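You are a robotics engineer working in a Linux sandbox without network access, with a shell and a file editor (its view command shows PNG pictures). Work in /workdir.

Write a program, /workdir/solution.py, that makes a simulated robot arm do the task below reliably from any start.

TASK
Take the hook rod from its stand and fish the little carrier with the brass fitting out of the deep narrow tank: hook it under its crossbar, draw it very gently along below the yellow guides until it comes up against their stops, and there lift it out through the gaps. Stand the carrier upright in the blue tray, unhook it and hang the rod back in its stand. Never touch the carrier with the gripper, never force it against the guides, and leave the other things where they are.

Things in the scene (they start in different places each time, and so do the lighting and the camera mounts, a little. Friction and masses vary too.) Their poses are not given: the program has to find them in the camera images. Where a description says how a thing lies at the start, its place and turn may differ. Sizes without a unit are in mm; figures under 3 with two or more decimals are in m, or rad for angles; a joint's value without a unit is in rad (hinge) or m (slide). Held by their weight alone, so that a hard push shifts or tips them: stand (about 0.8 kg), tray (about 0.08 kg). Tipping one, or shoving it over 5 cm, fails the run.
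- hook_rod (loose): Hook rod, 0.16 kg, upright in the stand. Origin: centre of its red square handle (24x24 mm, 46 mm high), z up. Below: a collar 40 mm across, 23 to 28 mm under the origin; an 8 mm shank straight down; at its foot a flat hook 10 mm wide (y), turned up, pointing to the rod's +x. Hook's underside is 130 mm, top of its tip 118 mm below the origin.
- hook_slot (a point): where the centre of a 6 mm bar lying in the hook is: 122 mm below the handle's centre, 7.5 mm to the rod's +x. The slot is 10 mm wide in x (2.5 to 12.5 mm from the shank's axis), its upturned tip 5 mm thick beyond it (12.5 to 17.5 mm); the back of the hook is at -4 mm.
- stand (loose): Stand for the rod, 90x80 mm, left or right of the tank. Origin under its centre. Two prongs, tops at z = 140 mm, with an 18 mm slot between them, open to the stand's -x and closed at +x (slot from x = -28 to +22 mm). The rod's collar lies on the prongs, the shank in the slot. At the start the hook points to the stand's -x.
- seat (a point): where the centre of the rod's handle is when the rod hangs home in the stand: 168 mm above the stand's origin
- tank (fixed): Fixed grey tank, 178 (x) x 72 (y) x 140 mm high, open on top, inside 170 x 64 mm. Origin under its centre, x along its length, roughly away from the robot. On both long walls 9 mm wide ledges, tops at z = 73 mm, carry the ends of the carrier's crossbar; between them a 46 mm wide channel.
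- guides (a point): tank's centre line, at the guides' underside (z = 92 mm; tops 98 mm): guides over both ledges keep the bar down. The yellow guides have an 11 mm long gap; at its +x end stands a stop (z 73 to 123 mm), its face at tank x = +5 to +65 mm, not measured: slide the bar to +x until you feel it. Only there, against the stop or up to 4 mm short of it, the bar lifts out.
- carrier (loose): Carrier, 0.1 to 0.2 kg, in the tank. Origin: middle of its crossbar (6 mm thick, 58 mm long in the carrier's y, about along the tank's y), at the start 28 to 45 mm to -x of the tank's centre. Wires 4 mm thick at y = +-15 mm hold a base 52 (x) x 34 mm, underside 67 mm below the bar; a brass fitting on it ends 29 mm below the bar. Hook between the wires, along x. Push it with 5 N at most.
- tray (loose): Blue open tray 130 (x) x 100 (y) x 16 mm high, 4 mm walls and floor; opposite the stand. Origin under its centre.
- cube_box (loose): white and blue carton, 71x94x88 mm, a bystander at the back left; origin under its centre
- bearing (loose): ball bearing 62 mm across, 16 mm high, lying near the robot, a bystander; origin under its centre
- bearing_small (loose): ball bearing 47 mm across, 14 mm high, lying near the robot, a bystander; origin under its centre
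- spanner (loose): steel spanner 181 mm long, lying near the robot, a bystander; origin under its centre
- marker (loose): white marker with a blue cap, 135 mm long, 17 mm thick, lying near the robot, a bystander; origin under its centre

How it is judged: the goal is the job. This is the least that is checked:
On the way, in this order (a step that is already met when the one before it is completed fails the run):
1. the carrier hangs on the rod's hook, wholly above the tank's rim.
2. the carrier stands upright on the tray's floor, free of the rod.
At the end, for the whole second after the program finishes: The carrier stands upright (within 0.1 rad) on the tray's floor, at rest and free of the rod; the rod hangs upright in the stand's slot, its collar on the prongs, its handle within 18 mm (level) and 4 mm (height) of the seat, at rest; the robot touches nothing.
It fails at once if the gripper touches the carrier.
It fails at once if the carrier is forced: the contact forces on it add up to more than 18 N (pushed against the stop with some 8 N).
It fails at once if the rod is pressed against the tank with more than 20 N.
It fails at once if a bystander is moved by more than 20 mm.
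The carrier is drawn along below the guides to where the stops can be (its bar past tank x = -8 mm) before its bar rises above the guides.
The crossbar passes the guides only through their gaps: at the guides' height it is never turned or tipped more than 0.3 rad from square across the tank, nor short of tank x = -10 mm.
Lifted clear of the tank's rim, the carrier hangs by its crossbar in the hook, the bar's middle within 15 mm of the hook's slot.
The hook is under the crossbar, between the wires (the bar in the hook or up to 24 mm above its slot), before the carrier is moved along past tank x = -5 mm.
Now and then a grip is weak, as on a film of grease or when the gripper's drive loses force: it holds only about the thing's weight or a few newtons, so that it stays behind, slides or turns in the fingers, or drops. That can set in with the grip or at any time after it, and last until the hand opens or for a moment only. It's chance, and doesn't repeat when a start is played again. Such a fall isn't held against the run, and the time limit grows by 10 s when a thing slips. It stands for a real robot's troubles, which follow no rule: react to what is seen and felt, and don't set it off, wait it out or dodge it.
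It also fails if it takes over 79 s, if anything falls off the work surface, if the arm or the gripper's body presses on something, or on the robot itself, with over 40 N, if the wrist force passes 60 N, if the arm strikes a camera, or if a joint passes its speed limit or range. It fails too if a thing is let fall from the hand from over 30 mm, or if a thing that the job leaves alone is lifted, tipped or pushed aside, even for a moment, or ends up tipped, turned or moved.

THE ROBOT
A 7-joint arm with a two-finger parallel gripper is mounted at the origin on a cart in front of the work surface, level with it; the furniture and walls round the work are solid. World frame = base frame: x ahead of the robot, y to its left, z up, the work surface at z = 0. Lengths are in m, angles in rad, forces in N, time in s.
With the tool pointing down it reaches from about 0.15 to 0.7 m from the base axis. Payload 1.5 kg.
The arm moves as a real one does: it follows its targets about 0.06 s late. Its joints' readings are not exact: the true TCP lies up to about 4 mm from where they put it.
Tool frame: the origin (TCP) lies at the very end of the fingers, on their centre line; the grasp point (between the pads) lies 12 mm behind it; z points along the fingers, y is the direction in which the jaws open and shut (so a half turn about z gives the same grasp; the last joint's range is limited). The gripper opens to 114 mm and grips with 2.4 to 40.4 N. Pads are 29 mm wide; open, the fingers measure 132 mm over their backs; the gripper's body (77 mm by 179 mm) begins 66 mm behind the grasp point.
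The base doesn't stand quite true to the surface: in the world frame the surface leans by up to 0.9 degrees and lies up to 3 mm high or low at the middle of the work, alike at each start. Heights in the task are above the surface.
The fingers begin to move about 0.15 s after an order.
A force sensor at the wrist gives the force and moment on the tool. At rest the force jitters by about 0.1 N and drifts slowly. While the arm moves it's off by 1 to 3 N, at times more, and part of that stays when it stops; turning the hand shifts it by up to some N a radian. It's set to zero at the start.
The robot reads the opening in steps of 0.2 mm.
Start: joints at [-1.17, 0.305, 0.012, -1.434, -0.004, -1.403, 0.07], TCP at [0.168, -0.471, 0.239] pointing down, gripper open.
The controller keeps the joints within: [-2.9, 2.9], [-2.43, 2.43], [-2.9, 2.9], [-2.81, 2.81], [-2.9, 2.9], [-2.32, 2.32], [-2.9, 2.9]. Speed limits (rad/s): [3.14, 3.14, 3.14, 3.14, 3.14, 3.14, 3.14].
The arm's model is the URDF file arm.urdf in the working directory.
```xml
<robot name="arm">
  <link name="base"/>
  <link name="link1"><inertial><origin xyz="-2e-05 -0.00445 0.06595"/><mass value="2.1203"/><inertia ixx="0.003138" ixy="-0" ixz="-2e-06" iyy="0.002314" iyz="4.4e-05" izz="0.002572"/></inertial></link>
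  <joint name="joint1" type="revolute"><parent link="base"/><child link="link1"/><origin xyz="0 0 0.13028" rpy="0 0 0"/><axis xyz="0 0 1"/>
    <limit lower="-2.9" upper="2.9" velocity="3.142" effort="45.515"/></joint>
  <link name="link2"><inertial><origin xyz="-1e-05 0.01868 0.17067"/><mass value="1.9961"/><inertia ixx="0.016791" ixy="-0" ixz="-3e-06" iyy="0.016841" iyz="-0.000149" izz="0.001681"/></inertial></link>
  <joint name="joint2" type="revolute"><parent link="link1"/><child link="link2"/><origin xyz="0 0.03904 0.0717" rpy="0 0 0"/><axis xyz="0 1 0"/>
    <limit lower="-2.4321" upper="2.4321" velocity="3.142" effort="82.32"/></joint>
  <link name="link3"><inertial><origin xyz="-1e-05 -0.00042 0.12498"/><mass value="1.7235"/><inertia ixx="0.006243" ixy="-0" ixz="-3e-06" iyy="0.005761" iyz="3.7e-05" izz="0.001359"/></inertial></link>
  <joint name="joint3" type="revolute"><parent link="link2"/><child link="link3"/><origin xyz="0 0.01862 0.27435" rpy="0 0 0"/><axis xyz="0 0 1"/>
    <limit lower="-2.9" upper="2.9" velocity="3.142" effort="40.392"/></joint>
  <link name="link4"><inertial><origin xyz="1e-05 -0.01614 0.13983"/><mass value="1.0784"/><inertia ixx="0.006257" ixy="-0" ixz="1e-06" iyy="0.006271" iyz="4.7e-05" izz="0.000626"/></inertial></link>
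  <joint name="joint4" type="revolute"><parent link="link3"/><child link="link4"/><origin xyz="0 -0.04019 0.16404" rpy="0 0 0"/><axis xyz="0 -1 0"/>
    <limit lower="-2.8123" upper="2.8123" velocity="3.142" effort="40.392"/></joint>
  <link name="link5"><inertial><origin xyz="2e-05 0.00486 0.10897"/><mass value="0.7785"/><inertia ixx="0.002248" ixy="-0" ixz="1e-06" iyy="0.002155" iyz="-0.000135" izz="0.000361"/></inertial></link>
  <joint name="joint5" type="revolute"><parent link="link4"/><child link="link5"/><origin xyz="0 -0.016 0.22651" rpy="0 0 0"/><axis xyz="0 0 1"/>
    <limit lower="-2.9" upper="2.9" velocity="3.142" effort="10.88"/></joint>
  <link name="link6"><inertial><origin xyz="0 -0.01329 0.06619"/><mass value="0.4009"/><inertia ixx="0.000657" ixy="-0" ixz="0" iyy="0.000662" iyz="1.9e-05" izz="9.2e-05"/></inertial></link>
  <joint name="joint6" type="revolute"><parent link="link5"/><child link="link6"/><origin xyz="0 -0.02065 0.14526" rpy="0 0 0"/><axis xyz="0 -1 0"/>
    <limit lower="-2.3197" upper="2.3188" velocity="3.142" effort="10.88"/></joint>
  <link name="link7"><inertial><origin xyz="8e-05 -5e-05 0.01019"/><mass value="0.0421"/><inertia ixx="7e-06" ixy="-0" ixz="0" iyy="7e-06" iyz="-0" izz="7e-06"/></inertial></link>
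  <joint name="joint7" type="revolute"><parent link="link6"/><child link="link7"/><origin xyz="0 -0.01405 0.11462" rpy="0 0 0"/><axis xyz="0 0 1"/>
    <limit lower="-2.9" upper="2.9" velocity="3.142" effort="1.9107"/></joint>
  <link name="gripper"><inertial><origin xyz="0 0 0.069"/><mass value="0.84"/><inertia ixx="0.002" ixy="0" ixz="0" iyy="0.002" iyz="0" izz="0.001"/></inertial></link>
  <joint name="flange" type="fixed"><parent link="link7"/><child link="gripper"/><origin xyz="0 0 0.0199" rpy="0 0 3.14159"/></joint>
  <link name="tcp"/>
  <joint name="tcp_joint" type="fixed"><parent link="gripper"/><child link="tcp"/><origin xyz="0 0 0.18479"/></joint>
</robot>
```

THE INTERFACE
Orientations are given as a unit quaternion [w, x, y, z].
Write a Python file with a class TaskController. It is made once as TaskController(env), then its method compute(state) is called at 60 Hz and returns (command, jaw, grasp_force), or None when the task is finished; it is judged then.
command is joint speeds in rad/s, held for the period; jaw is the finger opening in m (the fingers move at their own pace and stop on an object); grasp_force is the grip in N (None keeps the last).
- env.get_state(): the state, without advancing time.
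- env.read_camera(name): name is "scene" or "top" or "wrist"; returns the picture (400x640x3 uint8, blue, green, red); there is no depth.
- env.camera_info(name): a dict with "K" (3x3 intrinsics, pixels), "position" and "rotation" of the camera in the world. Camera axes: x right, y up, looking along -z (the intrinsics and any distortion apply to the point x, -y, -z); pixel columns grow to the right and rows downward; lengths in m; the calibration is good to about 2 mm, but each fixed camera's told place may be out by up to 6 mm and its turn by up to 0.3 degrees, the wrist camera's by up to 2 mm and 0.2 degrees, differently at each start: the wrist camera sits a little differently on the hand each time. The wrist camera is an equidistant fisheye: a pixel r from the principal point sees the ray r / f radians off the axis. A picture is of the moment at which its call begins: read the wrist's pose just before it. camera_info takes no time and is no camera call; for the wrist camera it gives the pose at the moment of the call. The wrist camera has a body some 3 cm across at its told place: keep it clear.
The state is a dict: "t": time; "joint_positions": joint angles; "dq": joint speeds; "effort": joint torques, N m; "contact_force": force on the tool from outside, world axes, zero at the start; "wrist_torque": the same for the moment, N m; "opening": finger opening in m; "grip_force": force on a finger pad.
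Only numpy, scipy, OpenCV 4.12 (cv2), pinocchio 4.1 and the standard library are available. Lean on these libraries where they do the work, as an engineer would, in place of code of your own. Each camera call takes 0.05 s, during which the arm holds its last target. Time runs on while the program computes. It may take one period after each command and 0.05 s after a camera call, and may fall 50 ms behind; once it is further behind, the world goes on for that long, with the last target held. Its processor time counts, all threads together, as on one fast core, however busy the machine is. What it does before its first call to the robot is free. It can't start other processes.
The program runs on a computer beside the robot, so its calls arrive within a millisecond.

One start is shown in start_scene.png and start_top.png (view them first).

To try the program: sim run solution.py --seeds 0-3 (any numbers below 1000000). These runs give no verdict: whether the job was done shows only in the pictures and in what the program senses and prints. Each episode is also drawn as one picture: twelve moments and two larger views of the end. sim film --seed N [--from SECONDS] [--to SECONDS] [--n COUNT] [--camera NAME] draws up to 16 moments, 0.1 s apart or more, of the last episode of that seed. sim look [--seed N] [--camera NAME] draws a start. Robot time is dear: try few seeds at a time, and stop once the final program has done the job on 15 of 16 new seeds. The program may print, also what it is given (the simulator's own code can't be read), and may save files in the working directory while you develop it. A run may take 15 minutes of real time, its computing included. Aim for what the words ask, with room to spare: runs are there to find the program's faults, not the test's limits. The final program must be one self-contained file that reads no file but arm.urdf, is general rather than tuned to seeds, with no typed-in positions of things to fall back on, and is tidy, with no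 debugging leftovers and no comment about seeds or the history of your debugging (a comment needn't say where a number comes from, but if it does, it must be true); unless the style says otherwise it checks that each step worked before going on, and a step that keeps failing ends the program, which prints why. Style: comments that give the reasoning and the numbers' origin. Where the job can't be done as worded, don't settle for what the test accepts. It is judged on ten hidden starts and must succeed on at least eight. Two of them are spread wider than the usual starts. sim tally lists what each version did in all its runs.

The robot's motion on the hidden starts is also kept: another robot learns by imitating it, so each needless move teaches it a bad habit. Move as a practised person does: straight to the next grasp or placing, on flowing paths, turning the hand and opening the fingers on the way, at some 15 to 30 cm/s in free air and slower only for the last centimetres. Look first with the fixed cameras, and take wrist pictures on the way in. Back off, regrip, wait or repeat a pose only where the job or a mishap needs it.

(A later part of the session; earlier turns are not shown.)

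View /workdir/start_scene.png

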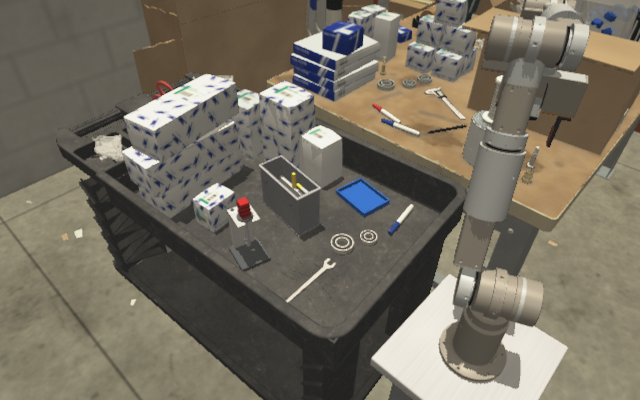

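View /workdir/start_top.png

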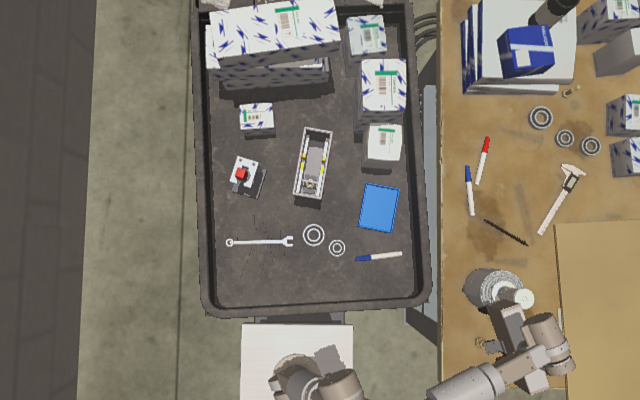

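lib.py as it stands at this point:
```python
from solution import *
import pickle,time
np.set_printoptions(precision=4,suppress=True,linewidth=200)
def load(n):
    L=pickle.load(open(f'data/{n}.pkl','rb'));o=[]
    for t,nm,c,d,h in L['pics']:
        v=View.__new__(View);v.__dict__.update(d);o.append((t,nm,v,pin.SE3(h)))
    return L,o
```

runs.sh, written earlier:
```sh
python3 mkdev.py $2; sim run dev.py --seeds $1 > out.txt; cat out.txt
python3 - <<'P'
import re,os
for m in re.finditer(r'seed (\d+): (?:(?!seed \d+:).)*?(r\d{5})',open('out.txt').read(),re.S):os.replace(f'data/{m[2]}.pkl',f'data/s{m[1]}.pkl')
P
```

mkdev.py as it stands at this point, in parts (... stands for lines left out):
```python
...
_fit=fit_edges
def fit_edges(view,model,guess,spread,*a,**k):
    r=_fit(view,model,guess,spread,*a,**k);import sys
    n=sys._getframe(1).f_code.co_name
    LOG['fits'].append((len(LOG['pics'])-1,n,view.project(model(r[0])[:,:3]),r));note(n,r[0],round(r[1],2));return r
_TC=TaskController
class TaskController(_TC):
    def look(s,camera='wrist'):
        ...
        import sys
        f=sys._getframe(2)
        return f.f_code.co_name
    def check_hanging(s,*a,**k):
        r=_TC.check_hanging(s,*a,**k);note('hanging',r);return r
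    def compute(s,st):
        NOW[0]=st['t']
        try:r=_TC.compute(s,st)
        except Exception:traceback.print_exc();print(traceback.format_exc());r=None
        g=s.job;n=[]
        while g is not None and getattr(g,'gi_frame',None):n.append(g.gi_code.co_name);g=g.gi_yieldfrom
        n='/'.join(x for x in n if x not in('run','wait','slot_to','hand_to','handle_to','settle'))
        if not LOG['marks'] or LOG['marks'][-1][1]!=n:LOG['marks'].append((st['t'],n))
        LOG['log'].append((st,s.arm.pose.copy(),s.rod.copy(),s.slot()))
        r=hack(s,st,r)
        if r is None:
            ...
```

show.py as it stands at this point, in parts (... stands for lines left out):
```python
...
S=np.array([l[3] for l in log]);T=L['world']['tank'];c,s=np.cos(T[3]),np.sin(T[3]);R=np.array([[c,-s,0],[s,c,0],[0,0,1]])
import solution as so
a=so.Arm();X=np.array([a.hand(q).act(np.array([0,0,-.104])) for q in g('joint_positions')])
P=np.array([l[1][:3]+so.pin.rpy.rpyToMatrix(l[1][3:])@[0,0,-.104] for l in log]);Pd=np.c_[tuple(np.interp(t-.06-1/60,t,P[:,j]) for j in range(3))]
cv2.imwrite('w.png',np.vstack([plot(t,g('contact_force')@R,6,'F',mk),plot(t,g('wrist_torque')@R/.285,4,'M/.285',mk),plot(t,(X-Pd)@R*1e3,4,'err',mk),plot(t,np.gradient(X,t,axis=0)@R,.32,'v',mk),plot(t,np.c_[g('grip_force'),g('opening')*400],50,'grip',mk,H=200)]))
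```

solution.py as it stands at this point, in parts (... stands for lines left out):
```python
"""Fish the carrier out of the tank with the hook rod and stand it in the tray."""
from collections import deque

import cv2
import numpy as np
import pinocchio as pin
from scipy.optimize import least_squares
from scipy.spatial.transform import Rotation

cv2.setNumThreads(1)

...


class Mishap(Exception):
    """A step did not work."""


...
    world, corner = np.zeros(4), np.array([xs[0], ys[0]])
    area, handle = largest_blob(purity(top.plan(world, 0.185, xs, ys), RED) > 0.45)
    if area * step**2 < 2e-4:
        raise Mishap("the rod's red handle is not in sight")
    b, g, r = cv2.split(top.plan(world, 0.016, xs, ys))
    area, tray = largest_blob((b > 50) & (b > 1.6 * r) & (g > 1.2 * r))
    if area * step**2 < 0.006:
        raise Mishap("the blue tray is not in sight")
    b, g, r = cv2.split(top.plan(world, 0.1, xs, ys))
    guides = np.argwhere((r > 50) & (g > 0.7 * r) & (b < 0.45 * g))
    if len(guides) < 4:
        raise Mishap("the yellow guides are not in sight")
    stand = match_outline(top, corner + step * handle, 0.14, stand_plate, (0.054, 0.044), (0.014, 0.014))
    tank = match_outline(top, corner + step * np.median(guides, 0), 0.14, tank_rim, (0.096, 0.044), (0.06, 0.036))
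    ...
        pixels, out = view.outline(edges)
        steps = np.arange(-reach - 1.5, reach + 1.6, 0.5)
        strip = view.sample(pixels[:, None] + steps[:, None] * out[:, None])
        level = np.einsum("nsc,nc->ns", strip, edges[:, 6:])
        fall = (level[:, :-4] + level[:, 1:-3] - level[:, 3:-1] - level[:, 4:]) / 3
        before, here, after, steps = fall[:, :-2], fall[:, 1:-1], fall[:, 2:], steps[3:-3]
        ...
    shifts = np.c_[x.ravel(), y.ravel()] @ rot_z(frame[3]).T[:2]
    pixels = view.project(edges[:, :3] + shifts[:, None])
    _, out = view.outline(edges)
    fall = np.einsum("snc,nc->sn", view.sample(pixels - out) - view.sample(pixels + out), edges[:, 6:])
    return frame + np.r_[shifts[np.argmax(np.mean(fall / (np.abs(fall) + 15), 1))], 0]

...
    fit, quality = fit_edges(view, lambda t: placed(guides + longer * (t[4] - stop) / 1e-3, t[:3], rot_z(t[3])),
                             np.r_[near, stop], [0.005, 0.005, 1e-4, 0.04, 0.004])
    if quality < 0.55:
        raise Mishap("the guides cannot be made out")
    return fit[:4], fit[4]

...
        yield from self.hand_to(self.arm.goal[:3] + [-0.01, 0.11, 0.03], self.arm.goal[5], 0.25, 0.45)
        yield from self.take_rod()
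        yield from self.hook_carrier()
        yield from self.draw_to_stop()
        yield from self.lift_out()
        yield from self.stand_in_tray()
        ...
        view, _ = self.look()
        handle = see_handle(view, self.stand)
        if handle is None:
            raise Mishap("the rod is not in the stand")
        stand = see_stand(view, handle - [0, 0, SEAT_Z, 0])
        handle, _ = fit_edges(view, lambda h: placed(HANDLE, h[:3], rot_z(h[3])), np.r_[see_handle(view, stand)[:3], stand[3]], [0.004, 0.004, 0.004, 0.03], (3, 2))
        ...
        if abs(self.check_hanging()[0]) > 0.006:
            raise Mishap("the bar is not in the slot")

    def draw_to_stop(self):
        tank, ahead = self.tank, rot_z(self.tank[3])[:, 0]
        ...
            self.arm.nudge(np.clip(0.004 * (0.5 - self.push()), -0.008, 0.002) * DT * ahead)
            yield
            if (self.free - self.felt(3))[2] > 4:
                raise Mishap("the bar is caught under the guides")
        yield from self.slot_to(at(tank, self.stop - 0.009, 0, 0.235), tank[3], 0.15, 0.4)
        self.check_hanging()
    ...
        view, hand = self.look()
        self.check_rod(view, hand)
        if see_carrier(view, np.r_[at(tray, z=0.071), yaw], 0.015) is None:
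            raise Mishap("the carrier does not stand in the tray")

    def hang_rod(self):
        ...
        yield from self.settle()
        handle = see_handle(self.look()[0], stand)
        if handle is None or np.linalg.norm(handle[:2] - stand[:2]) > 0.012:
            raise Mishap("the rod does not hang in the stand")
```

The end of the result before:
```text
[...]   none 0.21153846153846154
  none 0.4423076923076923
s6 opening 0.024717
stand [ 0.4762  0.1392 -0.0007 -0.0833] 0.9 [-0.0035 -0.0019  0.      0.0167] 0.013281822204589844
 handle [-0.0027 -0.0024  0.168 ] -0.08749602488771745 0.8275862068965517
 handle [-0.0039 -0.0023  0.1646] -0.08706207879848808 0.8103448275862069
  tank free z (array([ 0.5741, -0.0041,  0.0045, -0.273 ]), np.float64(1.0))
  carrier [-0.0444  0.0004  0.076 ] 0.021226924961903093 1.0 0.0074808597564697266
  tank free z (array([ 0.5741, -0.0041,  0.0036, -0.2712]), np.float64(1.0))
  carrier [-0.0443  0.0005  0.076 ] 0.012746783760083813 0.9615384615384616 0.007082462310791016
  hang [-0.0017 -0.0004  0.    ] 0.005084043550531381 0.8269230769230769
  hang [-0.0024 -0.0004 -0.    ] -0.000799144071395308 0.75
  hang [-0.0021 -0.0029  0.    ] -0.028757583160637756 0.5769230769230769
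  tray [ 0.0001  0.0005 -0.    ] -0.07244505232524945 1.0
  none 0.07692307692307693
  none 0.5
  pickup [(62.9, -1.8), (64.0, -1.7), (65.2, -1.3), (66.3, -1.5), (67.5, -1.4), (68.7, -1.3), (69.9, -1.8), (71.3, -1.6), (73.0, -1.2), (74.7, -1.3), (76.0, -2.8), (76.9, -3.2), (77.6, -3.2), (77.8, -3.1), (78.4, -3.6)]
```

```bash
cd /workdir; cat > solution.py <<'E'
"""Fish the carrier out of the tank with the hook rod and stand it in the tray.

The top camera finds the stand, tank and tray to about a centimetre. On the way in to each,
edge models are fitted to a wrist picture. The rod is measured in the same pictures, so the
camera's mounting error drops out of the hook's place relative to the tank. The stop is felt.

All poses are in the frame of the work surface. An upright thing's frame is (x, y, z, yaw).
The hand's frame is the tool's turned z up; the wrist camera sits on its +x side.
"""
from collections import deque

import cv2
import numpy as np
import pinocchio as pin
from scipy.optimize import least_squares
from scipy.spatial.transform import Rotation

cv2.setNumThreads(1)  # the time of all threads is charged, so more of them gain nothing

DT = 1 / 60
# The controller adds the commanded speeds to a target that begins at these joints (task text).
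START = np.array([-1.17, 0.305, 0.012, -1.434, -0.004, -1.403, 0.07])
# The surface as the arm sees it, alike at each start. Calibrated from the heights of the seated
# rod and of the crossbar where its weight is first felt.
SURFACE = pin.SE3(pin.exp3(np.array([0.0104, -0.0082, 0.0])), np.array([0.0, 0.0, -0.007]))
FLIP = np.diag([1.0, -1.0, -1.0])
UP = np.array([0.0, 0.0, 1.0])

# Sizes from the task text. Pictures show the hook pointing to the closed end of the stand's slot,
# so with the hand's x along the stand's, the rod's x is the hand's x too.
HANDLE_CENTRE = np.zeros(3)
SLOT = np.array([0.0075, 0.0, -0.122])
SEAT_Z = 0.168
BAR_Z = 0.076  # 3 mm radius on the 73 mm ledges
TRAY_BAR_Z = 0.071  # 67 mm above the tray's 4 mm floor

GRIP_DEPTH = 0.017  # fingertips below the handle's centre: 6 mm clear of the collar
GRIP_FORCE = 40.0  # a push on the hook twists the handle between the pads, so grip hard
JAW_WIDE, JAW_OPEN = 0.114, 0.06

# Heights of the hook's slot. The hook's tip is 4 mm above the slot, its underside 8 mm below.
UNDER_BAR = -0.014  # from the bar: 7 mm of room both to the bar and to the brass fitting
DRAW_Z = 0.080  # bar 4 mm off the ledges; even lying on the hook's tip it would clear the guides
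OVER_RIM = 0.173  # hook 25 mm above the tank and the stand
CARRY_Z = 0.235  # carrier's base 28 mm above the rim
ENTRY_Z = 0.095  # hook over a carrier in the tray and under the stand's prongs
BEHIND_BAR = -0.020  # along the tank: the hook's tip goes down 7 mm short of the bar
STAND_FRONT = -0.06  # along the stand: the hook's tip is 14 mm clear of the prongs

LEVER = 0.285  # wrist sensor to hook; the moment shows a push with less noise than the force does
MAX_MISHAPS = 5

# Weights of (blue, green, red) that give more inside a thing than just outside it.
RED = np.array([-0.5, -0.5, 1.0])
YELLOW = np.array([-1.0, 0.5, 0.5])
BRIGHT = np.ones(3) / 3
DARK = -BRIGHT
WARM = np.array([0.0, 0.0, 1.0])  # brass and steel, also where the light bleaches them
NOT_BLUE = np.array([-1.0, 0.0, 0.0])  # the carrier's dark base, in the tank and in the tray


class Mishap(Exception):
    """A step did not work."""


def rot_z(angle):
    return pin.rpy.rpyToMatrix(0.0, 0.0, float(angle))


def at(frame, x=0.0, y=0.0, z=0.0):
    """Where the point (x, y, z) of an upright thing is."""
    return frame[:3] + rot_z(frame[3]) @ [x, y, z]


def frame_at(frame, x=0.0, y=0.0, z=0.0):
    return np.r_[at(frame, x, y, z), frame[3]]


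def local(frame, point):
    """The inverse of at()."""
    return (point - frame[:3]) @ rot_z(frame[3])


def rod_in_hand(rod):
    """The rod's pose from its (x, y, z, pitch, yaw) in the hand; the pads allow it no roll."""
    return pin.SE3(pin.rpy.rpyToMatrix(0.0, float(rod[3]), float(rod[4])), rod[:3])


# ------------------------------------------------------------------ pictures

class View:
    """A picture and the camera that took it."""

    def __init__(self, info, image, fisheye):
        K = np.asarray(info["K"])
        self.image, self.fisheye, self.focal, self.centre = image, fisheye, K[0, 0], K[:2, 2]
        self.position = SURFACE.actInv(np.asarray(info["position"], float))
        self.axes = SURFACE.rotation.T @ Rotation.from_quat(np.roll(info["rotation"], -1)).as_matrix() @ FLIP

    def project(self, points):
        c = (points - self.position) @ self.axes
        if self.fisheye:
            r = np.maximum(np.hypot(c[..., 0], c[..., 1]), 1e-9)
            scale = np.arctan2(r, c[..., 2]) / r
        else:
            scale = 1 / c[..., 2]
        return self.centre + self.focal * c[..., :2] * scale[..., None]

    def outline(self, edges):
        """The pixels of a model's edge points and the outward direction at each."""
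        pixels = self.project(edges[:, :3])
        along = self.project(edges[:, :3] + 1e-4 * edges[:, 3:6]) - pixels
        return pixels, np.c_[-along[:, 1], along[:, 0]] / np.linalg.norm(along, axis=1)[:, None]

    def sample(self, pixels):
        return cv2.remap(self.image, pixels.astype(np.float32), None, cv2.INTER_LINEAR,
                         borderMode=cv2.BORDER_REPLICATE).astype(np.float32)

    def plan(self, frame, z, xs, ys):
        """The picture redrawn on the level plane z of a frame: rows are xs, columns ys."""
        x, y = np.meshgrid(xs, ys, indexing="ij")
        points = np.stack([x, y, np.full_like(x, z)], -1) @ rot_z(frame[3]).T + frame[:3]
        return self.sample(self.project(points))


def purity(image, colour):
    """How strongly each pixel has the colour, about the same in light and in shadow."""
    return image @ colour.astype(np.float32) / (image.max(-1) + 10)


def largest_blob(mask):
    """Its area and its centre (row, column)."""
    count, _, stats, centres = cv2.connectedComponentsWithStats(mask.astype(np.uint8))
    if count < 2:
        return 0, np.zeros(2)
    i = 1 + np.argmax(stats[1:, cv2.CC_STAT_AREA])
    return stats[i, cv2.CC_STAT_AREA], centres[i, ::-1]


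def best_match(image, template):
    scores = cv2.matchTemplate(image, template.astype(np.float32), cv2.TM_CCOEFF_NORMED)
    _, score, _, (column, row) = cv2.minMaxLoc(scores)
    return score, row, column


def match_top(view, near, shape, half, margin):
    """The frame of a thing whose top, 140 mm high, is bright where shape(x, y) is high.

    Tank and stand both have their x roughly away from the robot, which limits the yaw.
    """
    step = 0.002
    template = shape(*np.meshgrid(*(np.arange(-h, h + 1e-6, step) for h in half), indexing="ij"))
    xs, ys = (np.arange(-h - m, h + m + 1e-6, step) for h, m in zip(half, margin))
    found = []
    for yaw in np.arange(-1.0, 1.0, 0.04):
        frame = np.r_[near, 0, yaw]
        score, i, j = best_match(view.plan(frame, 0.14, xs, ys).min(2), template)
        found.append((score, *frame_at(frame, xs[i] + half[0], ys[j] + half[1])))
    return np.array(max(found)[1:])


def tank_rim(x, y):
    """The 4 mm rim, with a darker band on either side."""
    off = np.abs(np.maximum(abs(x) - 0.087, abs(y) - 0.034))
    return (off < 0.0021) - 0.5 * ((off > 0.003) & (off < 0.0071))


def stand_plate(x, y):
    """The white plate (measured in pictures), less the slot and the rod's collar."""
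    plate = (x > -0.028) & (x < 0.043) & (abs(y) < 0.029)
    return plate & ~((x < 0.022) & (abs(y) < 0.009)) & (np.hypot(x, y) > 0.02)


def survey(top):
    """Rough frames of the stand, the tank and the tray, looked for where the arm can work."""
    step = 0.003
    xs, ys = np.arange(0.2, 0.76, step), np.arange(-0.36, 0.34, step)
    surface, corner = np.zeros(4), np.array([xs[0], ys[0]])
    area, handle = largest_blob(purity(top.plan(surface, 0.185, xs, ys), RED) > 0.45)
    if area * step**2 < 0.4 * 0.024**2:
        raise Mishap("the rod's red handle is not in sight")
    b, g, r = cv2.split(top.plan(surface, 0.016, xs, ys))
    area, tray = largest_blob((b > 50) & (b > 1.6 * r) & (g > 1.2 * r))
    if area * step**2 < 0.5 * 0.13 * 0.1:
        raise Mishap("the blue tray is not in sight")
    b, g, r = cv2.split(top.plan(surface, 0.1, xs, ys))
    guides = np.argwhere((r > 50) & (g > 0.7 * r) & (b < 0.45 * g))
    if len(guides) < 4:
        raise Mishap("the yellow guides are not in sight")
    stand = match_top(top, corner + step * handle, stand_plate, (0.054, 0.044), (0.014, 0.014))
    tank = match_top(top, corner + step * np.median(guides, 0), tank_rim, (0.096, 0.044), (0.06, 0.036))
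    return stand, tank, np.r_[corner + step * tray, 0.0, tank[3]]


# An edge model has a row per point: its place, the edge's direction (the thing lies to the left,
# seen from above) and the colour weights. Sizes the task text lacks were measured in pictures.

def edge(a, b, count, colour):
    a, b = np.array(a, float), np.array(b, float)
    along = np.linspace(0.15, 0.85, count)[:, None]  # corners are blurred: keep off them
    return np.c_[a + along * (b - a), np.tile(np.r_[(b - a) / np.linalg.norm(b - a), colour], (count, 1))]


def ring(centre, radius, count, colour):
    a = np.arange(count) * 2 * np.pi / count
    c, s = np.cos(a), np.sin(a)
    return np.c_[centre + radius * np.c_[c, s, 0 * a], -s, c, 0 * a, np.tile(colour, (count, 1))]


def mirrored(*edges):
    """A whole model from its +y half."""
    half = np.vstack(edges)
    return np.vstack([half, half * [1, -1, 1, -1, 1, -1, 1, 1, 1]])


def placed(edges, origin, rotation):
    return np.c_[edges[:, :3] @ rotation.T + origin, edges[:, 3:6] @ rotation.T, edges[:, 6:]]


STAND = mirrored(
    ring([0.034, 0.018, 0.1405], 0.0035, 12, DARK),  # screw head
    edge([0.022, 0.009, 0.14], [0.022, 0, 0.14], 3, BRIGHT),  # end of the slot
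    edge([0.042, 0.029, 0.14], [-0.028, 0.029, 0.14], 10, BRIGHT))  # side of the plate

GROOVES = (-0.012, 0.0, 0.012)
HANDLE = mirrored(  # as seen from +x and above; its edges are rounded off by about 0.5 mm
    edge([-0.0115, 0.009, 0.0225], [-0.0115, 0, 0.0225], 6, RED),
    edge([0.010, 0.0117, 0.0225], [-0.010, 0.0117, 0.0225], 8, RED),
    edge([0.0113, 0, -0.0225], [0.0113, 0.009, -0.0225], 4, RED),
    *(edge([0.012, 0, z + 0.0016], [0.012, 0.009, z + 0.0016], 2, RED) for z in GROOVES),
    *(edge([0.012, 0.009, z - 0.0016], [0.012, 0, z - 0.0016], 2, RED) for z in GROOVES))

CARRIER = mirrored(  # the parts that the hook does not hide
    edge([0.012, 0, -0.062], [0.012, 0.007, -0.062], 3, WARM),  # foot of the hexagonal fitting
    edge([0.012, 0.007, -0.062], [0, 0.0139, -0.062], 6, WARM),
    edge([0.026, 0, -0.065], [0.026, 0.017, -0.065], 5, NOT_BLUE),  # base
    edge([0.026, 0.017, -0.063], [0.004, 0.017, -0.063], 5, NOT_BLUE),
    edge([0.003, 0.010, 0], [0.003, 0.021, 0], 3, WARM),  # crossbar
    edge([-0.003, 0.021, 0], [-0.003, 0.006, 0], 4, WARM))

GUIDES_BEGIN, GAP = -0.02, 0.011


def guide_edges(stop):
    """The yellow parts of the tank, for a stop whose face is at tank x = stop."""
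    a, b = GUIDES_BEGIN, stop - GAP
    return mirrored(
        edge([b, 0.032, 0.098], [a, 0.032, 0.098], 12, YELLOW),
        edge([a, 0.023, 0.096], [b, 0.023, 0.096], 12, YELLOW),
        edge([a, 0.032, 0.098], [a, 0.023, 0.098], 4, YELLOW),
        edge([b, 0.023, 0.098], [b, 0.032, 0.098], 4, YELLOW),
        edge([stop + 0.01, 0.032, 0.123], [stop, 0.032, 0.123], 4, YELLOW))


def fit_edges(view, model, guess, spread):
    """Fit model(parameters) to the picture's edges, with a prior of guess +- spread.

    Returns the parameters and the share of the model's points that lie within a pixel of an edge.
    """
    guess, spread = np.array(guess, float), np.array(spread, float)
    change = np.zeros(len(guess))
    for reach in (3.5, 2):  # pixels searched to either side of each point
        edges = model(guess + change * spread)
        pixels, out = view.outline(edges)
        steps = np.arange(-reach - 1.5, reach + 1.6, 0.5)
        strips = view.sample(pixels[:, None] + steps[:, None] * out[:, None])
        level = np.einsum("nsc,nc->ns", strips, edges[:, 6:])
        fall = (level[:, :-4] + level[:, 1:-3] - level[:, 3:-1] - level[:, 4:]) / 3  # per pixel
        before, here, after, steps = fall[:, :-2], fall[:, 1:-1], fall[:, 2:], steps[3:-3]
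        peaks = np.where((here >= before) & (here > after) & (here > 3), here, 0)  # 3: above the noise
        # Shadows have the hardest edges, so nearness counts for more than strength.
        best = np.arange(len(edges)), np.argmax(np.sqrt(peaks) * np.exp(-0.5 * (steps / reach) ** 2), 1)
        found = peaks[best] > 0
        bend = np.minimum((before - 2 * here + after)[best], -1e-6)
        seen = pixels + (steps[best[1]] + 0.25 * (before - after)[best] / bend)[:, None] * out

        def miss(change):
            return ((view.project(model(guess + change * spread)[:, :3]) - seen) * out).sum(1)

        def residuals(change):  # Cauchy loss on the edges, squared loss on the prior
            r = miss(change)[found] / (reach / 4)
            return np.r_[np.sign(r) * np.sqrt(np.log1p(r * r)), change]

        change = least_squares(residuals, change, method="lm", x_scale=1.0, xtol=1e-2, ftol=1e-2).x
    return guess + change * spread, np.mean(found & (np.abs(miss(change)) < 1))


def grid(*spans):
    """Points 1 mm apart that fill the (low, high) spans in x, y and z."""
    return np.stack(np.meshgrid(*(np.arange(a, b + 1e-6, 0.001) for a, b in spans)), -1).reshape(-1, 3)


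def best_shift(view, edges, shifts):
    """The score and index of the shift that puts most of the model on edges, weak or strong."""
    pixels = view.project(edges[:, :3] + shifts[:, None])
    _, out = view.outline(edges)
    fall = np.einsum("snc,nc->sn", view.sample(pixels - out) - view.sample(pixels + out), edges[:, 6:])
    scores = np.mean(fall / (np.abs(fall) + 15), 1)
    return scores.max(), scores.argmax()


def locate(view, edges, near, x, y, complaint):
    """The frame of an upright thing within the spans x and y of near.

    Its height is kept: glare changes apparent sizes too much for them to tell the distance.
    """
    turn = rot_z(near[3])
    shifts = grid(x, y, (0, 0)) @ turn.T
    guess = near[:3] + shifts[best_shift(view, placed(edges, near[:3], turn), shifts)[1]]
    fit, quality = fit_edges(view, lambda f: placed(edges, [f[0], f[1], near[2]], rot_z(f[2])),
                             [guess[0], guess[1], near[3]], [0.003, 0.003, 0.08])
    if quality < 0.45:
        raise Mishap(complaint)
    return np.r_[fit[:2], near[2], fit[2]]


def find_guides(view, near):
    """The tank's frame and the stop's x, to a millimetre or two, from where the guides begin and end."""
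    step = 0.001
    xs, ys = np.arange(-50, 90) * step, np.arange(-56, 57) * step
    yellow = np.clip(2.5 * purity(view.plan(near, 0.098, xs, ys), YELLOW), 0, 1)
    beginnings = np.zeros((22, 73))  # 10 mm before the guides and their first 12 mm
    beginnings[10:, 4:14] = beginnings[10:, 59:69] = 1
    _, i, j = best_match(yellow[:62], beginnings)
    both = yellow[i + 14:, j + 7:j + 11].mean(1) + yellow[i + 14:, j + 62:j + 66].mean(1)
    length = step * (4 + np.argmax(both < 1))
    return frame_at(near, xs[i + 10] - GUIDES_BEGIN, ys[j + 36]), GUIDES_BEGIN + length + GAP


def fit_guides(view, near, stop):
    """Refine the tank's frame and the stop's x. Glare makes the guides look nearer than they are,
    so the fit may choose their height, but that is not kept."""
    guides = guide_edges(stop)
    per_metre = (guide_edges(stop + 1e-3) - guides) / 1e-3
    fit, quality = fit_edges(view, lambda t: placed(guides + per_metre * (t[4] - stop), t[:3], rot_z(t[3])),
                             np.r_[near, stop], [0.005, 0.005, 0.004, 0.04, 0.004])
    if quality < 0.55:
        raise Mishap("the guides cannot be made out")
    return np.r_[fit[:2], near[2], fit[3]], fit[4]


def fit_rod(view, hand, guess, spread):
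    def model(rod):
        pose = hand * rod_in_hand(rod)
        return placed(HANDLE, pose.translation, pose.rotation)

    return fit_edges(view, model, guess, spread)


def find_rod(view, hand, last):
    """The rod's place in the hand after it has slid or turned, and the quality of the fit."""
    shifts = grid((-0.012, 0.012), (0, 0), (-0.04, 0.008))[::2]
    found = []
    for pitch in np.arange(-0.45, 0.46, 0.09):
        rod = np.r_[0.0, last[1], GRIP_DEPTH, pitch, last[4]]
        pose = hand * rod_in_hand(rod)
        score, i = best_shift(view, placed(HANDLE, pose.translation, pose.rotation), shifts @ hand.rotation.T)
        found.append((score, *(rod + np.r_[shifts[i], 0, 0])))
    fits = [fit_rod(view, hand, f[1:], [0.004, 0.002, 0.004, 0.08, 0.04]) for f in sorted(found)[-3:]]
    return max(fits, key=lambda fit: fit[1])


# -------------------------------------------------------------------- motion

class Arm:
    """Moves the hand's pose (x, y, z, roll, pitch, yaw) along straight legs that may overlap.

    A leg begun while the last one slows down rounds the corner, so the hand keeps flowing.
    """

    def __init__(self):
        self.model = pin.buildModelFromUrdf("arm.urdf")
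        self.data = self.model.createData()
        self.tcp = self.model.getFrameId("tcp")
        self.q = START.copy()
        self.hold(self.q)

    def hand(self, q):
        pin.framesForwardKinematics(self.model, self.data, q)
        return SURFACE.actInv(self.data.oMf[self.tcp]) * pin.SE3(FLIP, np.zeros(3))

    def hold(self, q):
        """Drop all legs and stay at the pose of these joints."""
        hand = self.hand(q)
        self.goal, self.legs = np.r_[hand.translation, pin.rpy.matrixToRpy(hand.rotation)], []

    def add_leg(self, goal, speed, ramp):
        """Head for goal, speeding up and slowing down over ramp seconds. Returns when it slows."""
        change = goal - self.goal
        duration = max(np.linalg.norm(change[:3]) / speed, np.linalg.norm(change[3:]) / 1.2, ramp)  # 1.2 rad/s
        self.legs.append((0.0, duration, ramp, change))
        self.goal = goal.copy()
        return duration

    def step(self):
        """The joint speeds for the next period. The servos take out their own errors."""
        def run_up(t, ramp):  # the way covered at unit speed after a cosine ramp
            t = max(t, 0.0)
            return t - ramp / 2 if t >= ramp else t / 2 - ramp / (2 * np.pi) * np.sin(np.pi * t / ramp)

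        self.legs = [(t + DT, duration, ramp, change) for t, duration, ramp, change in self.legs
                     if t + DT < duration + ramp]
        pose = self.goal.copy()
        for t, duration, ramp, change in self.legs:
            pose -= change * (1 - (run_up(t, ramp) - run_up(t - duration, ramp)) / duration)

        rotation, q = pin.rpy.rpyToMatrix(pose[3:]), self.q.copy()
        for _ in range(2):  # Newton steps; the spare joint, the third, stays still
            hand = self.hand(q)
            jacobian = pin.computeFrameJacobian(self.model, self.data, q, self.tcp, pin.LOCAL_WORLD_ALIGNED)
            error = np.r_[SURFACE.rotation @ (pose[:3] - hand.translation),
                          SURFACE.rotation @ pin.log3(rotation @ hand.rotation.T), 0.0]
            q += np.linalg.lstsq(np.vstack([jacobian, np.eye(7)[2]]), error, rcond=1e-3)[0]
        speed = (q - self.q) / DT
        speed /= max(1.0, np.abs(speed).max() / 2.0)  # well inside the limit of 3.14 rad/s
        self.q = self.q + speed * DT
        return speed


# ----------------------------------------------------------------------- job

class TaskController:
    """The job is a generator that yields once per control period."""

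    def __init__(self, env):
        self.env, self.arm = env, Arm()
        self.state, self.jaw = None, JAW_WIDE
        self.stand = self.tank = self.tray = self.stop = None
        self.rod = None  # (x, y, z, pitch, yaw) in the hand while it is held
        self.carrier = "tank"  # then "hook" once above the guides, then "tray"
        self.bar = (-0.052, -0.022)  # span of tank x where the bar may be: the task's, with a margin
        self.wrenches = deque(maxlen=20)
        self.free = np.zeros(6)  # the wrench when the rod touches nothing
        self.gentle = False  # whether the tight force limits apply
        self.job = self.run()

    def compute(self, state):
        self.state = state
        self.wrenches.append(np.r_[state["contact_force"], state["wrist_torque"]])
        try:
            next(self.job)
        except StopIteration:
            return None
        except Mishap as mishap:
            print(f"Giving up: {mishap}.")
            return None
        return self.arm.step(), self.jaw, GRIP_FORCE

    def run(self):
        self.stand, self.tank, self.tray = survey(self.look("top")[0])
        # A tall roll of film stands just beyond the hand at the start: draw back from it first.
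        yield from self.hand_to(self.arm.goal[:3] + [-0.01, 0.11, 0.03], self.arm.goal[5], 0.25, 0.45)
        steps = self.remaining_steps()
        for _ in range(MAX_MISHAPS):
            try:
                return (yield from steps)
            except Mishap as mishap:
                print(f"At {self.state['t']:.1f} s: {mishap}.")
                steps = self.recover()
        raise Mishap("too many steps have failed")

    def remaining_steps(self):
        if self.rod is None:
            yield from self.reach_for_rod()
            if self.carrier == "tray":
                return
            yield from self.grip_rod()
            yield from self.draw_rod_from_stand()
        if self.carrier == "tank":
            yield from self.hook_carrier()
            yield from self.draw_to_stop()
            yield from self.lift_through_gaps()
        if self.carrier == "hook":
            yield from self.stand_in_tray()
        yield from self.bring_rod_to_stand()
        yield from self.seat_rod()
        yield from self.leave_rod()

    # Senses

    def look(self, camera="wrist"):
        """A picture, and the hand's pose at its moment."""
        hand = self.arm.hand(self.env.get_state()["joint_positions"])
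        info = self.env.camera_info(camera)
        return View(info, self.env.read_camera(camera), camera == "wrist"), hand

    def zero_wrench(self):
        self.free = np.median(self.wrenches, 0)

    def felt(self):
        """The force on the hook since zero_wrench(), in the tank's axes, over three periods."""
        wrench = np.mean(list(self.wrenches)[-3:], 0) - self.free
        moment = wrench[3:] @ rot_z(self.tank[3])
        return np.array([-moment[1] / LEVER, moment[0] / LEVER, wrench[2]])

    def slot(self, hand=None):
        if hand is None:
            hand = self.arm.hand(self.state["joint_positions"])
        return (hand * rod_in_hand(self.rod)).act(SLOT)

    def rod_has_slipped(self, view, hand):
        """Whether the rod has moved in the fingers; if so, its new place is noted.

        Changing light alone moves the fit by up to about 1 mm and 0.007 rad.
        """
        rod, quality = fit_rod(view, hand, self.rod, [0.002, 0.002, 0.002, 0.03, 0.03])
        if quality < 0.8:
            rod, quality = find_rod(view, hand, self.rod)
        if quality < 0.5:
            raise Mishap("the handle cannot be seen between the fingers")
        if np.all(np.abs(rod - self.rod)[:4] < [0.002, 0.002, 0.0025, 0.025]):
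            return False
        self.rod = rod
        return True

    def check_grip(self, view, hand):
        if self.rod_has_slipped(view, hand) or self.state["grip_force"] < GRIP_FORCE / 2:
            raise Mishap("the grip on the rod is weak")

    def check_hooked(self, view, hand, tolerance):
        slot = np.r_[self.slot(hand), self.arm.goal[5]]
        bar = locate(view, CARRIER, slot, (-0.015, 0.015), (-0.008, 0.008), "the carrier is not on the hook")
        if abs(local(slot, bar[:3])[0]) > tolerance:
            raise Mishap("the bar does not lie in the hook's slot")

    # Moves. Each returns as the hand begins to slow down, so that the next one blends in.

    def tick(self):
        """One control period, watching for a lost rod and for a knock."""
        yield
        if self.rod is not None and self.state["opening"] < 0.018:
            raise Mishap("the rod has dropped out of the fingers")
        # The carrier may be pushed with 5 N, and its 2 N of weight come and go. In fast moves
        # the sensor alone is off by some 3 N.
        limits = [3.5, 3.5, 5.0] if self.gentle else [8.0, 8.0, 12.0]
        if np.any(np.abs(self.felt()) > limits):
            raise Mishap("something is in the way")

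    def wait(self, seconds):
        for _ in range(round(seconds / DT)):
            yield from self.tick()

    def settle(self):
        while self.arm.legs:
            yield from self.tick()

    def hand_to(self, point, yaw, speed, ramp=0.35):
        yield from self.wait(self.arm.add_leg(np.r_[point, 0.0, 0.0, yaw], speed, ramp))

    def pose_for(self, part, frame):
        """The hand's pose that has the rod upright, with this part of it at frame."""
        hand = pin.SE3(rot_z(frame[3]), frame[:3]) * pin.SE3(np.eye(3), -part) * rod_in_hand(self.rod).inverse()
        return np.r_[hand.translation, pin.rpy.matrixToRpy(hand.rotation)]

    def slot_to(self, frame, speed, ramp=0.35):
        yield from self.wait(self.arm.add_leg(self.pose_for(SLOT, frame), speed, ramp))

    def handle_to(self, frame, speed, ramp=0.35):
        yield from self.wait(self.arm.add_leg(self.pose_for(HANDLE_CENTRE, frame), speed, ramp))

    # Steps

    def reach_for_rod(self):
        """Come over the stand, look on the way down and line the hand up with the handle."""
        self.jaw = JAW_OPEN
        yield from self.hand_to(at(self.stand, z=0.265), self.stand[3], 0.28, 0.45)
        yield from self.hand_to(at(self.stand, z=0.225), self.stand[3], 0.15, 0.4)
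        view, _ = self.look()
        stand = locate(view, STAND, self.stand, (-0.018, 0.018), (-0.018, 0.018), "the stand cannot be made out")
        # The top camera's error is much the same all over the work.
        self.tank[:2] += (stand - self.stand)[:2]
        self.tray[:2] += (stand - self.stand)[:2]
        self.stand = stand
        self.handle = locate(view, HANDLE, frame_at(stand, z=SEAT_Z), (-0.02, 0.012), (-0.006, 0.006),
                             "the rod is not in the stand")

    def grip_rod(self):
        # The pads' friction keeps them from turning the handle square, so the hand takes its yaw.
        self.arm.add_leg(np.r_[self.handle[:2], self.arm.goal[2], 0.0, 0.0, self.handle[3]], 0.1, 0.2)
        yield from self.hand_to(at(self.handle, z=-GRIP_DEPTH), self.handle[3], 0.13)
        self.jaw = 0.0  # the fingers take as long to arrive as the hand takes to stop
        yield from self.settle()
        for _ in range(round(1.0 / DT)):
            yield from self.tick()
            if self.state["grip_force"] > GRIP_FORCE / 2:
                break
        yield from self.wait(0.05)
        view, hand = self.look()
        expected = np.array([0.0, 0.0, GRIP_DEPTH, 0.0, 0.0])
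        rod, quality = fit_rod(view, hand, expected, [0.003, 0.003, 0.001, 0.005, 0.04])
        if not 0.022 < self.state["opening"] < 0.027 or quality < 0.7:
            raise Mishap("the fingers have not closed on the handle")
        self.rod = rod
        # The seated rod is a gauge: it gives the surface's height for this hand and this grip.
        self.stand[2] = self.tank[2] = self.tray[2] = hand.act(rod[:3])[2] - SEAT_Z

    def draw_rod_from_stand(self):
        """Leave by the slot's open end: straight up, the hook could catch under a prong."""
        yield from self.handle_to(frame_at(self.stand, -0.002, 0, SEAT_Z + 0.022), 0.08, 0.25)
        yield from self.wait(0.08)
        self.check_grip(*self.look())
        yield from self.handle_to(frame_at(self.stand, STAND_FRONT, 0, SEAT_Z + 0.06), 0.2)
        yield from self.slot_to(frame_at(self.stand, STAND_FRONT + SLOT[0], 0, OVER_RIM), 0.22)

    def look_into_tank(self, first):
        """Refine the tank's frame; returns the bar's x and y in it."""
        view, hand = self.look()
        self.check_grip(view, hand)
        self.tank, self.stop = fit_guides(view, *(find_guides(view, self.tank) if first else (self.tank, self.stop)))
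        bar = locate(view, CARRIER, frame_at(self.tank, z=BAR_Z), self.bar, (-0.004, 0.004),
                     "the carrier is not to be seen in the tank")
        return local(self.tank, bar[:3])[:2]

    def hook_carrier(self):
        """Go down on the bar's near side, slide the hook under it and take its weight."""
        yield from self.slot_to(frame_at(self.tank, np.mean(self.bar) + BEHIND_BAR, 0, OVER_RIM), 0.25, 0.4)
        yield from self.wait(0.35)
        x, y = self.look_into_tank(first=True)
        yield from self.slot_to(frame_at(self.tank, x + BEHIND_BAR, y, 0.105), 0.14, 0.3)
        yield from self.wait(0.15)
        x, y = self.look_into_tank(first=False)
        self.zero_wrench()
        self.gentle, self.bar = True, (x - 0.01, self.stop)
        yield from self.slot_to(frame_at(self.tank, x + BEHIND_BAR, y, BAR_Z + UNDER_BAR), 0.07, 0.3)
        yield from self.wait(0.1)
        # Going 3 mm too far lets the shank meet the bar, which puts the bar over the slot.
        yield from self.slot_to(frame_at(self.tank, x + 0.003, y, BAR_Z + UNDER_BAR), 0.05, 0.25)
        yield from self.wait(0.05)
        yield from self.slot_to(frame_at(self.tank, x + 0.004, y, DRAW_Z), 0.05, 0.25)
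        yield from self.wait(0.25)
        view, hand = self.look()
        self.check_grip(view, hand)
        self.check_hooked(view, hand, 0.005)  # a bar lying on the tip is 7.5 mm ahead of the slot

    def creep(self, speed):
        """One period of moving along the tank, on top of any legs."""
        self.arm.goal[:3] += speed * DT * rot_z(self.tank[3])[:, 0]
        yield from self.tick()

    def draw_to_stop(self):
        """Draw the bar to 5 mm short of where the stop was seen, then feel for it."""
        yield from self.slot_to(frame_at(self.tank, self.stop - 0.008, 0, DRAW_Z), 0.04, 0.3)
        self.zero_wrench()
        speed, reach = 0.008, 0.014  # at this speed the push ends below 2 N
        pushed = 0
        for _ in range(round(reach / speed / DT)):
            yield from self.creep(speed)
            pushed = pushed + 1 if -self.felt()[0] > 0.7 else 0  # enough to turn the bar square
            if pushed == 3:
                break
        view, hand = self.look()
        self.check_grip(view, hand)
        self.check_hooked(view, hand, 0.007)
        if pushed < 3 or local(self.tank, self.slot(hand))[0] < self.stop - 0.008:
            raise Mishap("the stop was not felt where it was seen")

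    def lift_through_gaps(self):
        """Slide the bar up the stops with a touch of 0.4 N, which keeps it in the gaps."""
        rise = self.arm.add_leg(self.arm.goal + [0, 0, 0.028, 0, 0, 0], 0.035, 0.25)
        for _ in range(round((rise + 0.05) / DT)):
            yield from self.creep(np.clip(0.005 * (0.4 + self.felt()[0]), -0.008, 0.002))
            if self.felt()[2] < -3.0:
                raise Mishap("the bar is caught under the guides")
        view, hand = self.look()
        self.rod_has_slipped(view, hand)
        if local(self.tank, self.slot(hand))[2] < 0.098:
            raise Mishap("the rod slid down instead of lifting the carrier")
        self.carrier = "hook"

    def stand_in_tray(self):
        """From here on a slip is only allowed for: there is nowhere to regrip before the tray."""
        if self.in_tank():
            x = min(local(self.tank, self.slot())[0], self.stop - 0.009)
            yield from self.slot_to(frame_at(self.tank, x, 0, CARRY_Z), 0.15, 0.4)
            self.gentle = False
            # The carrier swings in about 0.47 s; a ramp 1.5 times as long leaves no swing.
            cruise = self.arm.add_leg(self.pose_for(SLOT, frame_at(self.tray, z=CARRY_Z)), 0.2, 0.7)
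            yield from self.wait(0.3)
            view, hand = self.look()
            self.rod_has_slipped(view, hand)
            self.check_hooked(view, hand, 0.015)
            yield from self.wait(cruise - 0.15)
        else:
            yield from self.slot_to(frame_at(self.tray, z=local(self.tray, self.slot())[2]), 0.15, 0.7)
            yield from self.settle()
        yield from self.slot_to(frame_at(self.tray, z=TRAY_BAR_Z + 0.025), 0.18, 0.5)
        yield from self.wait(0.3)
        self.rod_has_slipped(*self.look())
        yield from self.unhook(self.tray, 0.0, TRAY_BAR_Z)
        yield from self.slot_to(frame_at(self.tray, -0.028, 0, ENTRY_Z), 0.13, 0.3)
        yield from self.wait(0.1)
        view, hand = self.look()
        self.rod_has_slipped(view, hand)
        # Tipped over or dragged off, the carrier would not match its model here.
        locate(view, CARRIER, frame_at(self.tray, z=TRAY_BAR_Z), (-0.015, 0.015), (-0.012, 0.012),
               "the carrier does not stand in the tray")
        self.carrier = "tray"

    def unhook(self, frame, x, bar_z, y=0.0):
        """Sink until the bar is out of the slot, and draw the hook back from under it."""
        yield from self.slot_to(frame_at(frame, x, y, bar_z + UNDER_BAR), 0.06, 0.3)
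        yield from self.wait(0.1)
        yield from self.slot_to(frame_at(frame, max(x - 0.024, -0.069), y, bar_z + UNDER_BAR), 0.06, 0.25)
        yield from self.wait(0.1)

    def in_tank(self):
        x, y, z = local(self.tank, self.slot())
        return abs(x) < 0.085 and abs(y) < 0.032 and z < OVER_RIM - 0.01

    def bring_rod_to_stand(self):
        """Go to the stand's open end, over the rim's height only if the tank or stand is in the way."""
        start, entry = self.slot(), frame_at(self.stand, STAND_FRONT + SLOT[0], 0, ENTRY_Z)
        line = np.linspace(start, entry[:3], 50)
        # Their outlines, grown by the hook's size and a margin.
        by_tank = np.all(np.abs(local(self.tank, line)[:, :2]) < [0.125, 0.07], 1)
        by_stand = np.all(np.abs(local(frame_at(self.stand, 0.015), line)[:, :2]) < [0.06, 0.055], 1)
        if np.any(by_tank | by_stand):
            above = np.r_[start[:2], self.stand[2] + OVER_RIM, self.arm.goal[5] + self.rod[4]]
            yield from self.slot_to(above, 0.22)
            yield from self.slot_to(frame_at(entry, z=OVER_RIM - ENTRY_Z), 0.28, 0.4)
            yield from self.slot_to(entry, 0.2, 0.4)
        else:
            yield from self.slot_to(entry, 0.28, 0.45)
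        yield from self.wait(0.3)
        view, hand = self.look()
        self.rod_has_slipped(view, hand)
        self.stand = locate(view, STAND, self.stand, (-0.008, 0.008), (-0.008, 0.008), "the stand cannot be made out")
        self.arm.add_leg(self.pose_for(SLOT, frame_at(self.stand, STAND_FRONT + SLOT[0], 0, ENTRY_Z)), 0.1, 0.15)
        yield from self.handle_to(frame_at(self.stand, -0.002, 0, SEAT_Z + 0.014), 0.12)

    def seat_rod(self):
        yield from self.handle_to(frame_at(self.stand, -0.002, 0, SEAT_Z), 0.04, 0.3)
        yield from self.wait(0.2)  # the fingers start 0.15 s later, when the hand has stopped
        self.rod, self.jaw = None, JAW_OPEN
        for _ in range(round(1.0 / DT)):
            yield from self.tick()
            if self.state["opening"] > 0.036:
                return
        raise Mishap("the fingers do not open")

    def leave_rod(self):
        yield from self.hand_to(np.r_[self.arm.goal[:2], self.stand[2] + 0.23], self.arm.goal[5], 0.18)
        yield from self.settle()
        self.handle = locate(self.look()[0], HANDLE, frame_at(self.stand, z=SEAT_Z), (-0.014, 0.012),
                             (-0.006, 0.006), "the rod does not hang in the stand")

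    # Recovery

    def recover(self):
        """Stop, see where the rod is, get it back to a known state and carry on."""
        self.arm.hold(self.state["joint_positions"])  # also takes the load off whatever was touched
        for _ in range(round(0.35 / DT)):
            yield
        self.gentle = False
        self.zero_wrench()
        if self.state["opening"] < 0.018:
            self.rod = None
        if self.rod is None:
            self.jaw = JAW_OPEN
            yield from self.wait(0.3)
            yield from self.hand_to(np.r_[self.arm.goal[:2], 0.265], self.arm.goal[5], 0.2)
        else:
            self.rod_has_slipped(*self.look())
            if self.carrier == "tank":
                yield from self.regrip()
        yield from self.remaining_steps()

    def regrip(self):
        """Hang the rod up and take it afresh; a weak grip may last until the hand opens."""
        if self.in_tank():
            self.gentle = True
            x, y, z = local(self.tank, self.slot())
            if z < 0.11 and x > self.bar[0] - 0.005:
                yield from self.unhook(self.tank, x, BAR_Z, y)
                x = max(x - 0.024, -0.069)
            yield from self.slot_to(frame_at(self.tank, x, y, OVER_RIM), 0.12)
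            yield from self.settle()
            self.gentle = False
        if np.linalg.norm(local(self.stand, self.slot())[:2]) > 0.025 or self.slot()[2] > 0.12:
            yield from self.bring_rod_to_stand()
        yield from self.seat_rod()
        yield from self.leave_rod()
        yield from self.grip_rod()
        yield from self.draw_rod_from_stand()
E
python3 - <<'E'
s=open('mkdev.py').read()
s=s.replace("n=sys._getframe(1).f_code.co_name\n","n=sys._getframe(1).f_code.co_name\n    if n=='locate':n=sys._getframe(1).f_locals['complaint'][4:11]\n")
s=s.replace("""    def check_hanging(s,*a,**k):
        r=_TC.check_hanging(s,*a,**k);note('hanging',r);return r
""","""    def check_hooked(s,view,hand,tol):
        _TC.check_hooked(s,view,hand,tol);f=LOG['fits'][-1][3][0];sl=np.r_[s.slot(hand),s.arm.goal[5]]
        note('hanging',local(sl,np.r_[f[:2],sl[2]]),'slot in tank',local(s.tank,sl[:3])-[s.stop-.003,0,0])
""")
s=s.replace("'settle'))","'settle','tick','creep','remaining_steps'))")
s=s.replace("s.arm.pose.copy(),s.rod.copy(),s.slot()))","s.arm.q.copy(),s.rod,s.slot() if s.rod is not None else np.zeros(3),s.felt() if s.tank is not None else np.zeros(3),s.gentle))")
open('mkdev.py','w').write(s)
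s=open('show.py').read()
s=s.replace("P=np.array([l[1][:3]+so.pin.rpy.rpyToMatrix(l[1][3:])@[0,0,-.104] for l in log])","P=np.array([a.hand(l[1]).act(np.array([0,0,-.104])) for l in log])").replace("t-.06-1/60","t-.06-1/60")
open('show.py','w').write(s)
E
cat > stat.py_ <<'E'
E
rm stat.py_; cat > summ.py <<'E'
from lib import *
import sys
for n in sys.argv[1:]:
    L,P=load('s'+n);W=L['world'];log=L['log'];mk=dict((b,a) for a,b in L['marks'])
    t=np.array([l[0]['t'] for l in log]);S=np.array([l[3] for l in log]);F=np.array([l[0]['contact_force'] for l in log]);E=np.array([l[4] for l in log]);G=np.array([l[5] for l in log])
    q={}
    for i,nm,uv,r in L['fits']:q.setdefault(nm,[]).append(r[1])
    R=np.array([r[0] for i,nm,uv,r in L['fits'] if nm=='fit_rod'])
    print(f"== {n} T={t[-1]:.1f} stand",W['stand'],'tank',W['tank'],'stop',round(W['stop'] or 0,4))
    print('  q',{k:round(float(min(v)),2) for k,v in q.items()},'gentle peak',np.abs(E[G]).max(0).round(1) if G.any() else None,'other',np.abs(E[~G]).max(0).round(1))
    if len(R):print('  rod',R[0],'dev',np.abs(R-R[0]).max(0))
    if 'draw_to_stop' in mk:
        k=np.flatnonzero((t>mk['draw_to_stop']-.5)&(t<mk['draw_to_stop']+.05));f=F[k,2];j=max(range(3,len(f)-1),key=lambda j:(f[:j].mean()-f[j:].mean())*np.sqrt(j*(len(f)-j)))
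        print('  pickup',round((S[k[j],2]-W['stand'][2]-.076)*1e3,1),'w',round(f[:j].mean()-f[j:].mean(),1),'at',S[k[j],:2],[o.split('hanging')[1].replace('slot in tank','') for o in L['out'] if 'hanging' in o][:2])
E
bash runs.sh 4-7; python3 summ.py 4 5 6 7
```

```text
seed 4: ran (65.17 s, 0.18 s of it while the program computed)
  peaks (forces smoothed over 0.04 s; joint_speed as a share of its limit): {'wrist_N': 3.71, 'joint_speed': 0.39}
  printed:
    At 12.1 s: the carrier is not on the hook.
    At 25.0 s: the carrier is not on the hook.
    At 37.9 s: the carrier is not on the hook.
    At 50.8 s: the carrier is not on the hook.
    At 63.6 s: the bar does not lie in the hook's slot.
    Giving up: too many steps have failed.
    r87705
seed 5: ran (22.86 s, 0.07 s of it while the program computed)
  peaks (forces smoothed over 0.04 s; joint_speed as a share of its limit): {'wrist_N': 4.39, 'joint_speed': 0.23}
  printed:
    r70099
seed 6: ran (22.98 s, 0.07 s of it while the program computed)
  peaks (forces smoothed over 0.04 s; joint_speed as a share of its limit): {'wrist_N': 4.72, 'joint_speed': 0.28}
  printed:
    r78118
seed 7: ran (35.28 s, 0.07 s of it while the program computed)
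  peaks (forces smoothed over 0.04 s; joint_speed as a share of its limit): {'wrist_N': 5.8, 'joint_speed': 0.26}
  printed:
    At 5.6 s: the grip on the rod is weak.
    At 19.0 s: the bar does not lie in the hook's slot.
    At 31.8 s: the bar does not lie in the hook's slot.
    At 32.8 s: something is in the way.
    At 33.9 s: something is in the way.
    Giving up: too many steps have failed.
    r67128
seed 4 drawn, picture: /workdir/pics/film_19_4.png
seed 5 drawn, picture: /workdir/pics/film_19_5.png
seed 6 drawn, picture: /workdir/pics/film_19_6.png
seed 7 drawn, picture: /workdir/pics/film_19_7.png
4 run
== 4 T=63.6 stand [ 0.5677  0.0581 -0.0024 -0.288 ] tank [ 0.6337 -0.0827 -0.0024  0.2874] stop 0.06
  q {'stand c': 1.0, 'rod is ': 0.67, 'fit_rod': 0.98, 'fit_guides': 0.69, 'carrier': 0.23, 'rod doe': 0.87} gentle peak [2.1 0.6 4.5] other [2.7 1.  5.6]
  rod [-0.0014 -0.0002  0.0143  0.0067  0.0009] dev [0.0009 0.0001 0.0021 0.0088 0.0064]
  pickup -0.0 w 1.0 at [ 0.6068 -0.0889] [' [-0.0016 -0.0008  0.    ]  [-0.0836  0.0013  0.0771]']
== 5 T=21.4 stand [ 0.5104 -0.2372 -0.002  -0.1478] tank [ 0.6323 -0.0364 -0.002  -0.062 ] stop 0.0331
  q {'stand c': 0.94, 'rod is ': 0.55, 'fit_rod': 0.97, 'fit_guides': 1.0, 'carrier': 0.62, 'rod doe': 0.9} gentle peak [1.5 0.1 1.8] other [0.8 1.  4.4]
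  rod [-0.0012 -0.0006  0.0149  0.0052 -0.0057] dev [0.0003 0.0001 0.0007 0.0098 0.0054]
  pickup 0.5 w 1.2 at [ 0.5939 -0.0325] [' [-0.0021 -0.0003  0.    ]  [-0.0689  0.0015  0.0774]', ' [-0.0033 -0.0004  0.    ]  [0.0023 0.     0.0799]']
== 6 T=21.5 stand [ 0.4782  0.1407  0.0011 -0.0799] tank [ 0.5751 -0.0029  0.0011 -0.2692] stop 0.0161
  q {'stand c': 0.86, 'rod is ': 0.82, 'fit_rod': 0.97, 'fit_guides': 1.0, 'carrier': 0.58, 'rod doe': 0.82} gentle peak [1.4 0.3 2.7] other [0.9 1.  4. ]
  rod [-0.0004 -0.0008  0.0177  0.003   0.0056] dev [0.0008 0.0001 0.0016 0.0102 0.0069]
  pickup 0.6 w 1.6 at [0.5348 0.0072] [' [-0.0023 -0.0003  0.    ]  [-0.0549 -0.0009  0.0779]', ' [-0.0038 -0.0001  0.    ]  [ 0.0021 -0.0001  0.0799]']
== 7 T=33.9 stand [ 0.4437 -0.1399 -0.0012 -0.1949] tank [ 0.5218  0.0221 -0.0012  0.2975] stop 0.0515
  q {'stand c': 0.8, 'rod is ': 0.83, 'fit_rod': 1.0, 'rod doe': 0.88, 'fit_guides': 0.94, 'carrier': 0.5} gentle peak [3.9 0.5 6.1] other [2.3 0.7 5.5]
  rod [-0.0006  0.0004  0.0157  0.0047  0.0026] dev [0.0007 0.0001 0.0034 0.0207 0.0052]
```

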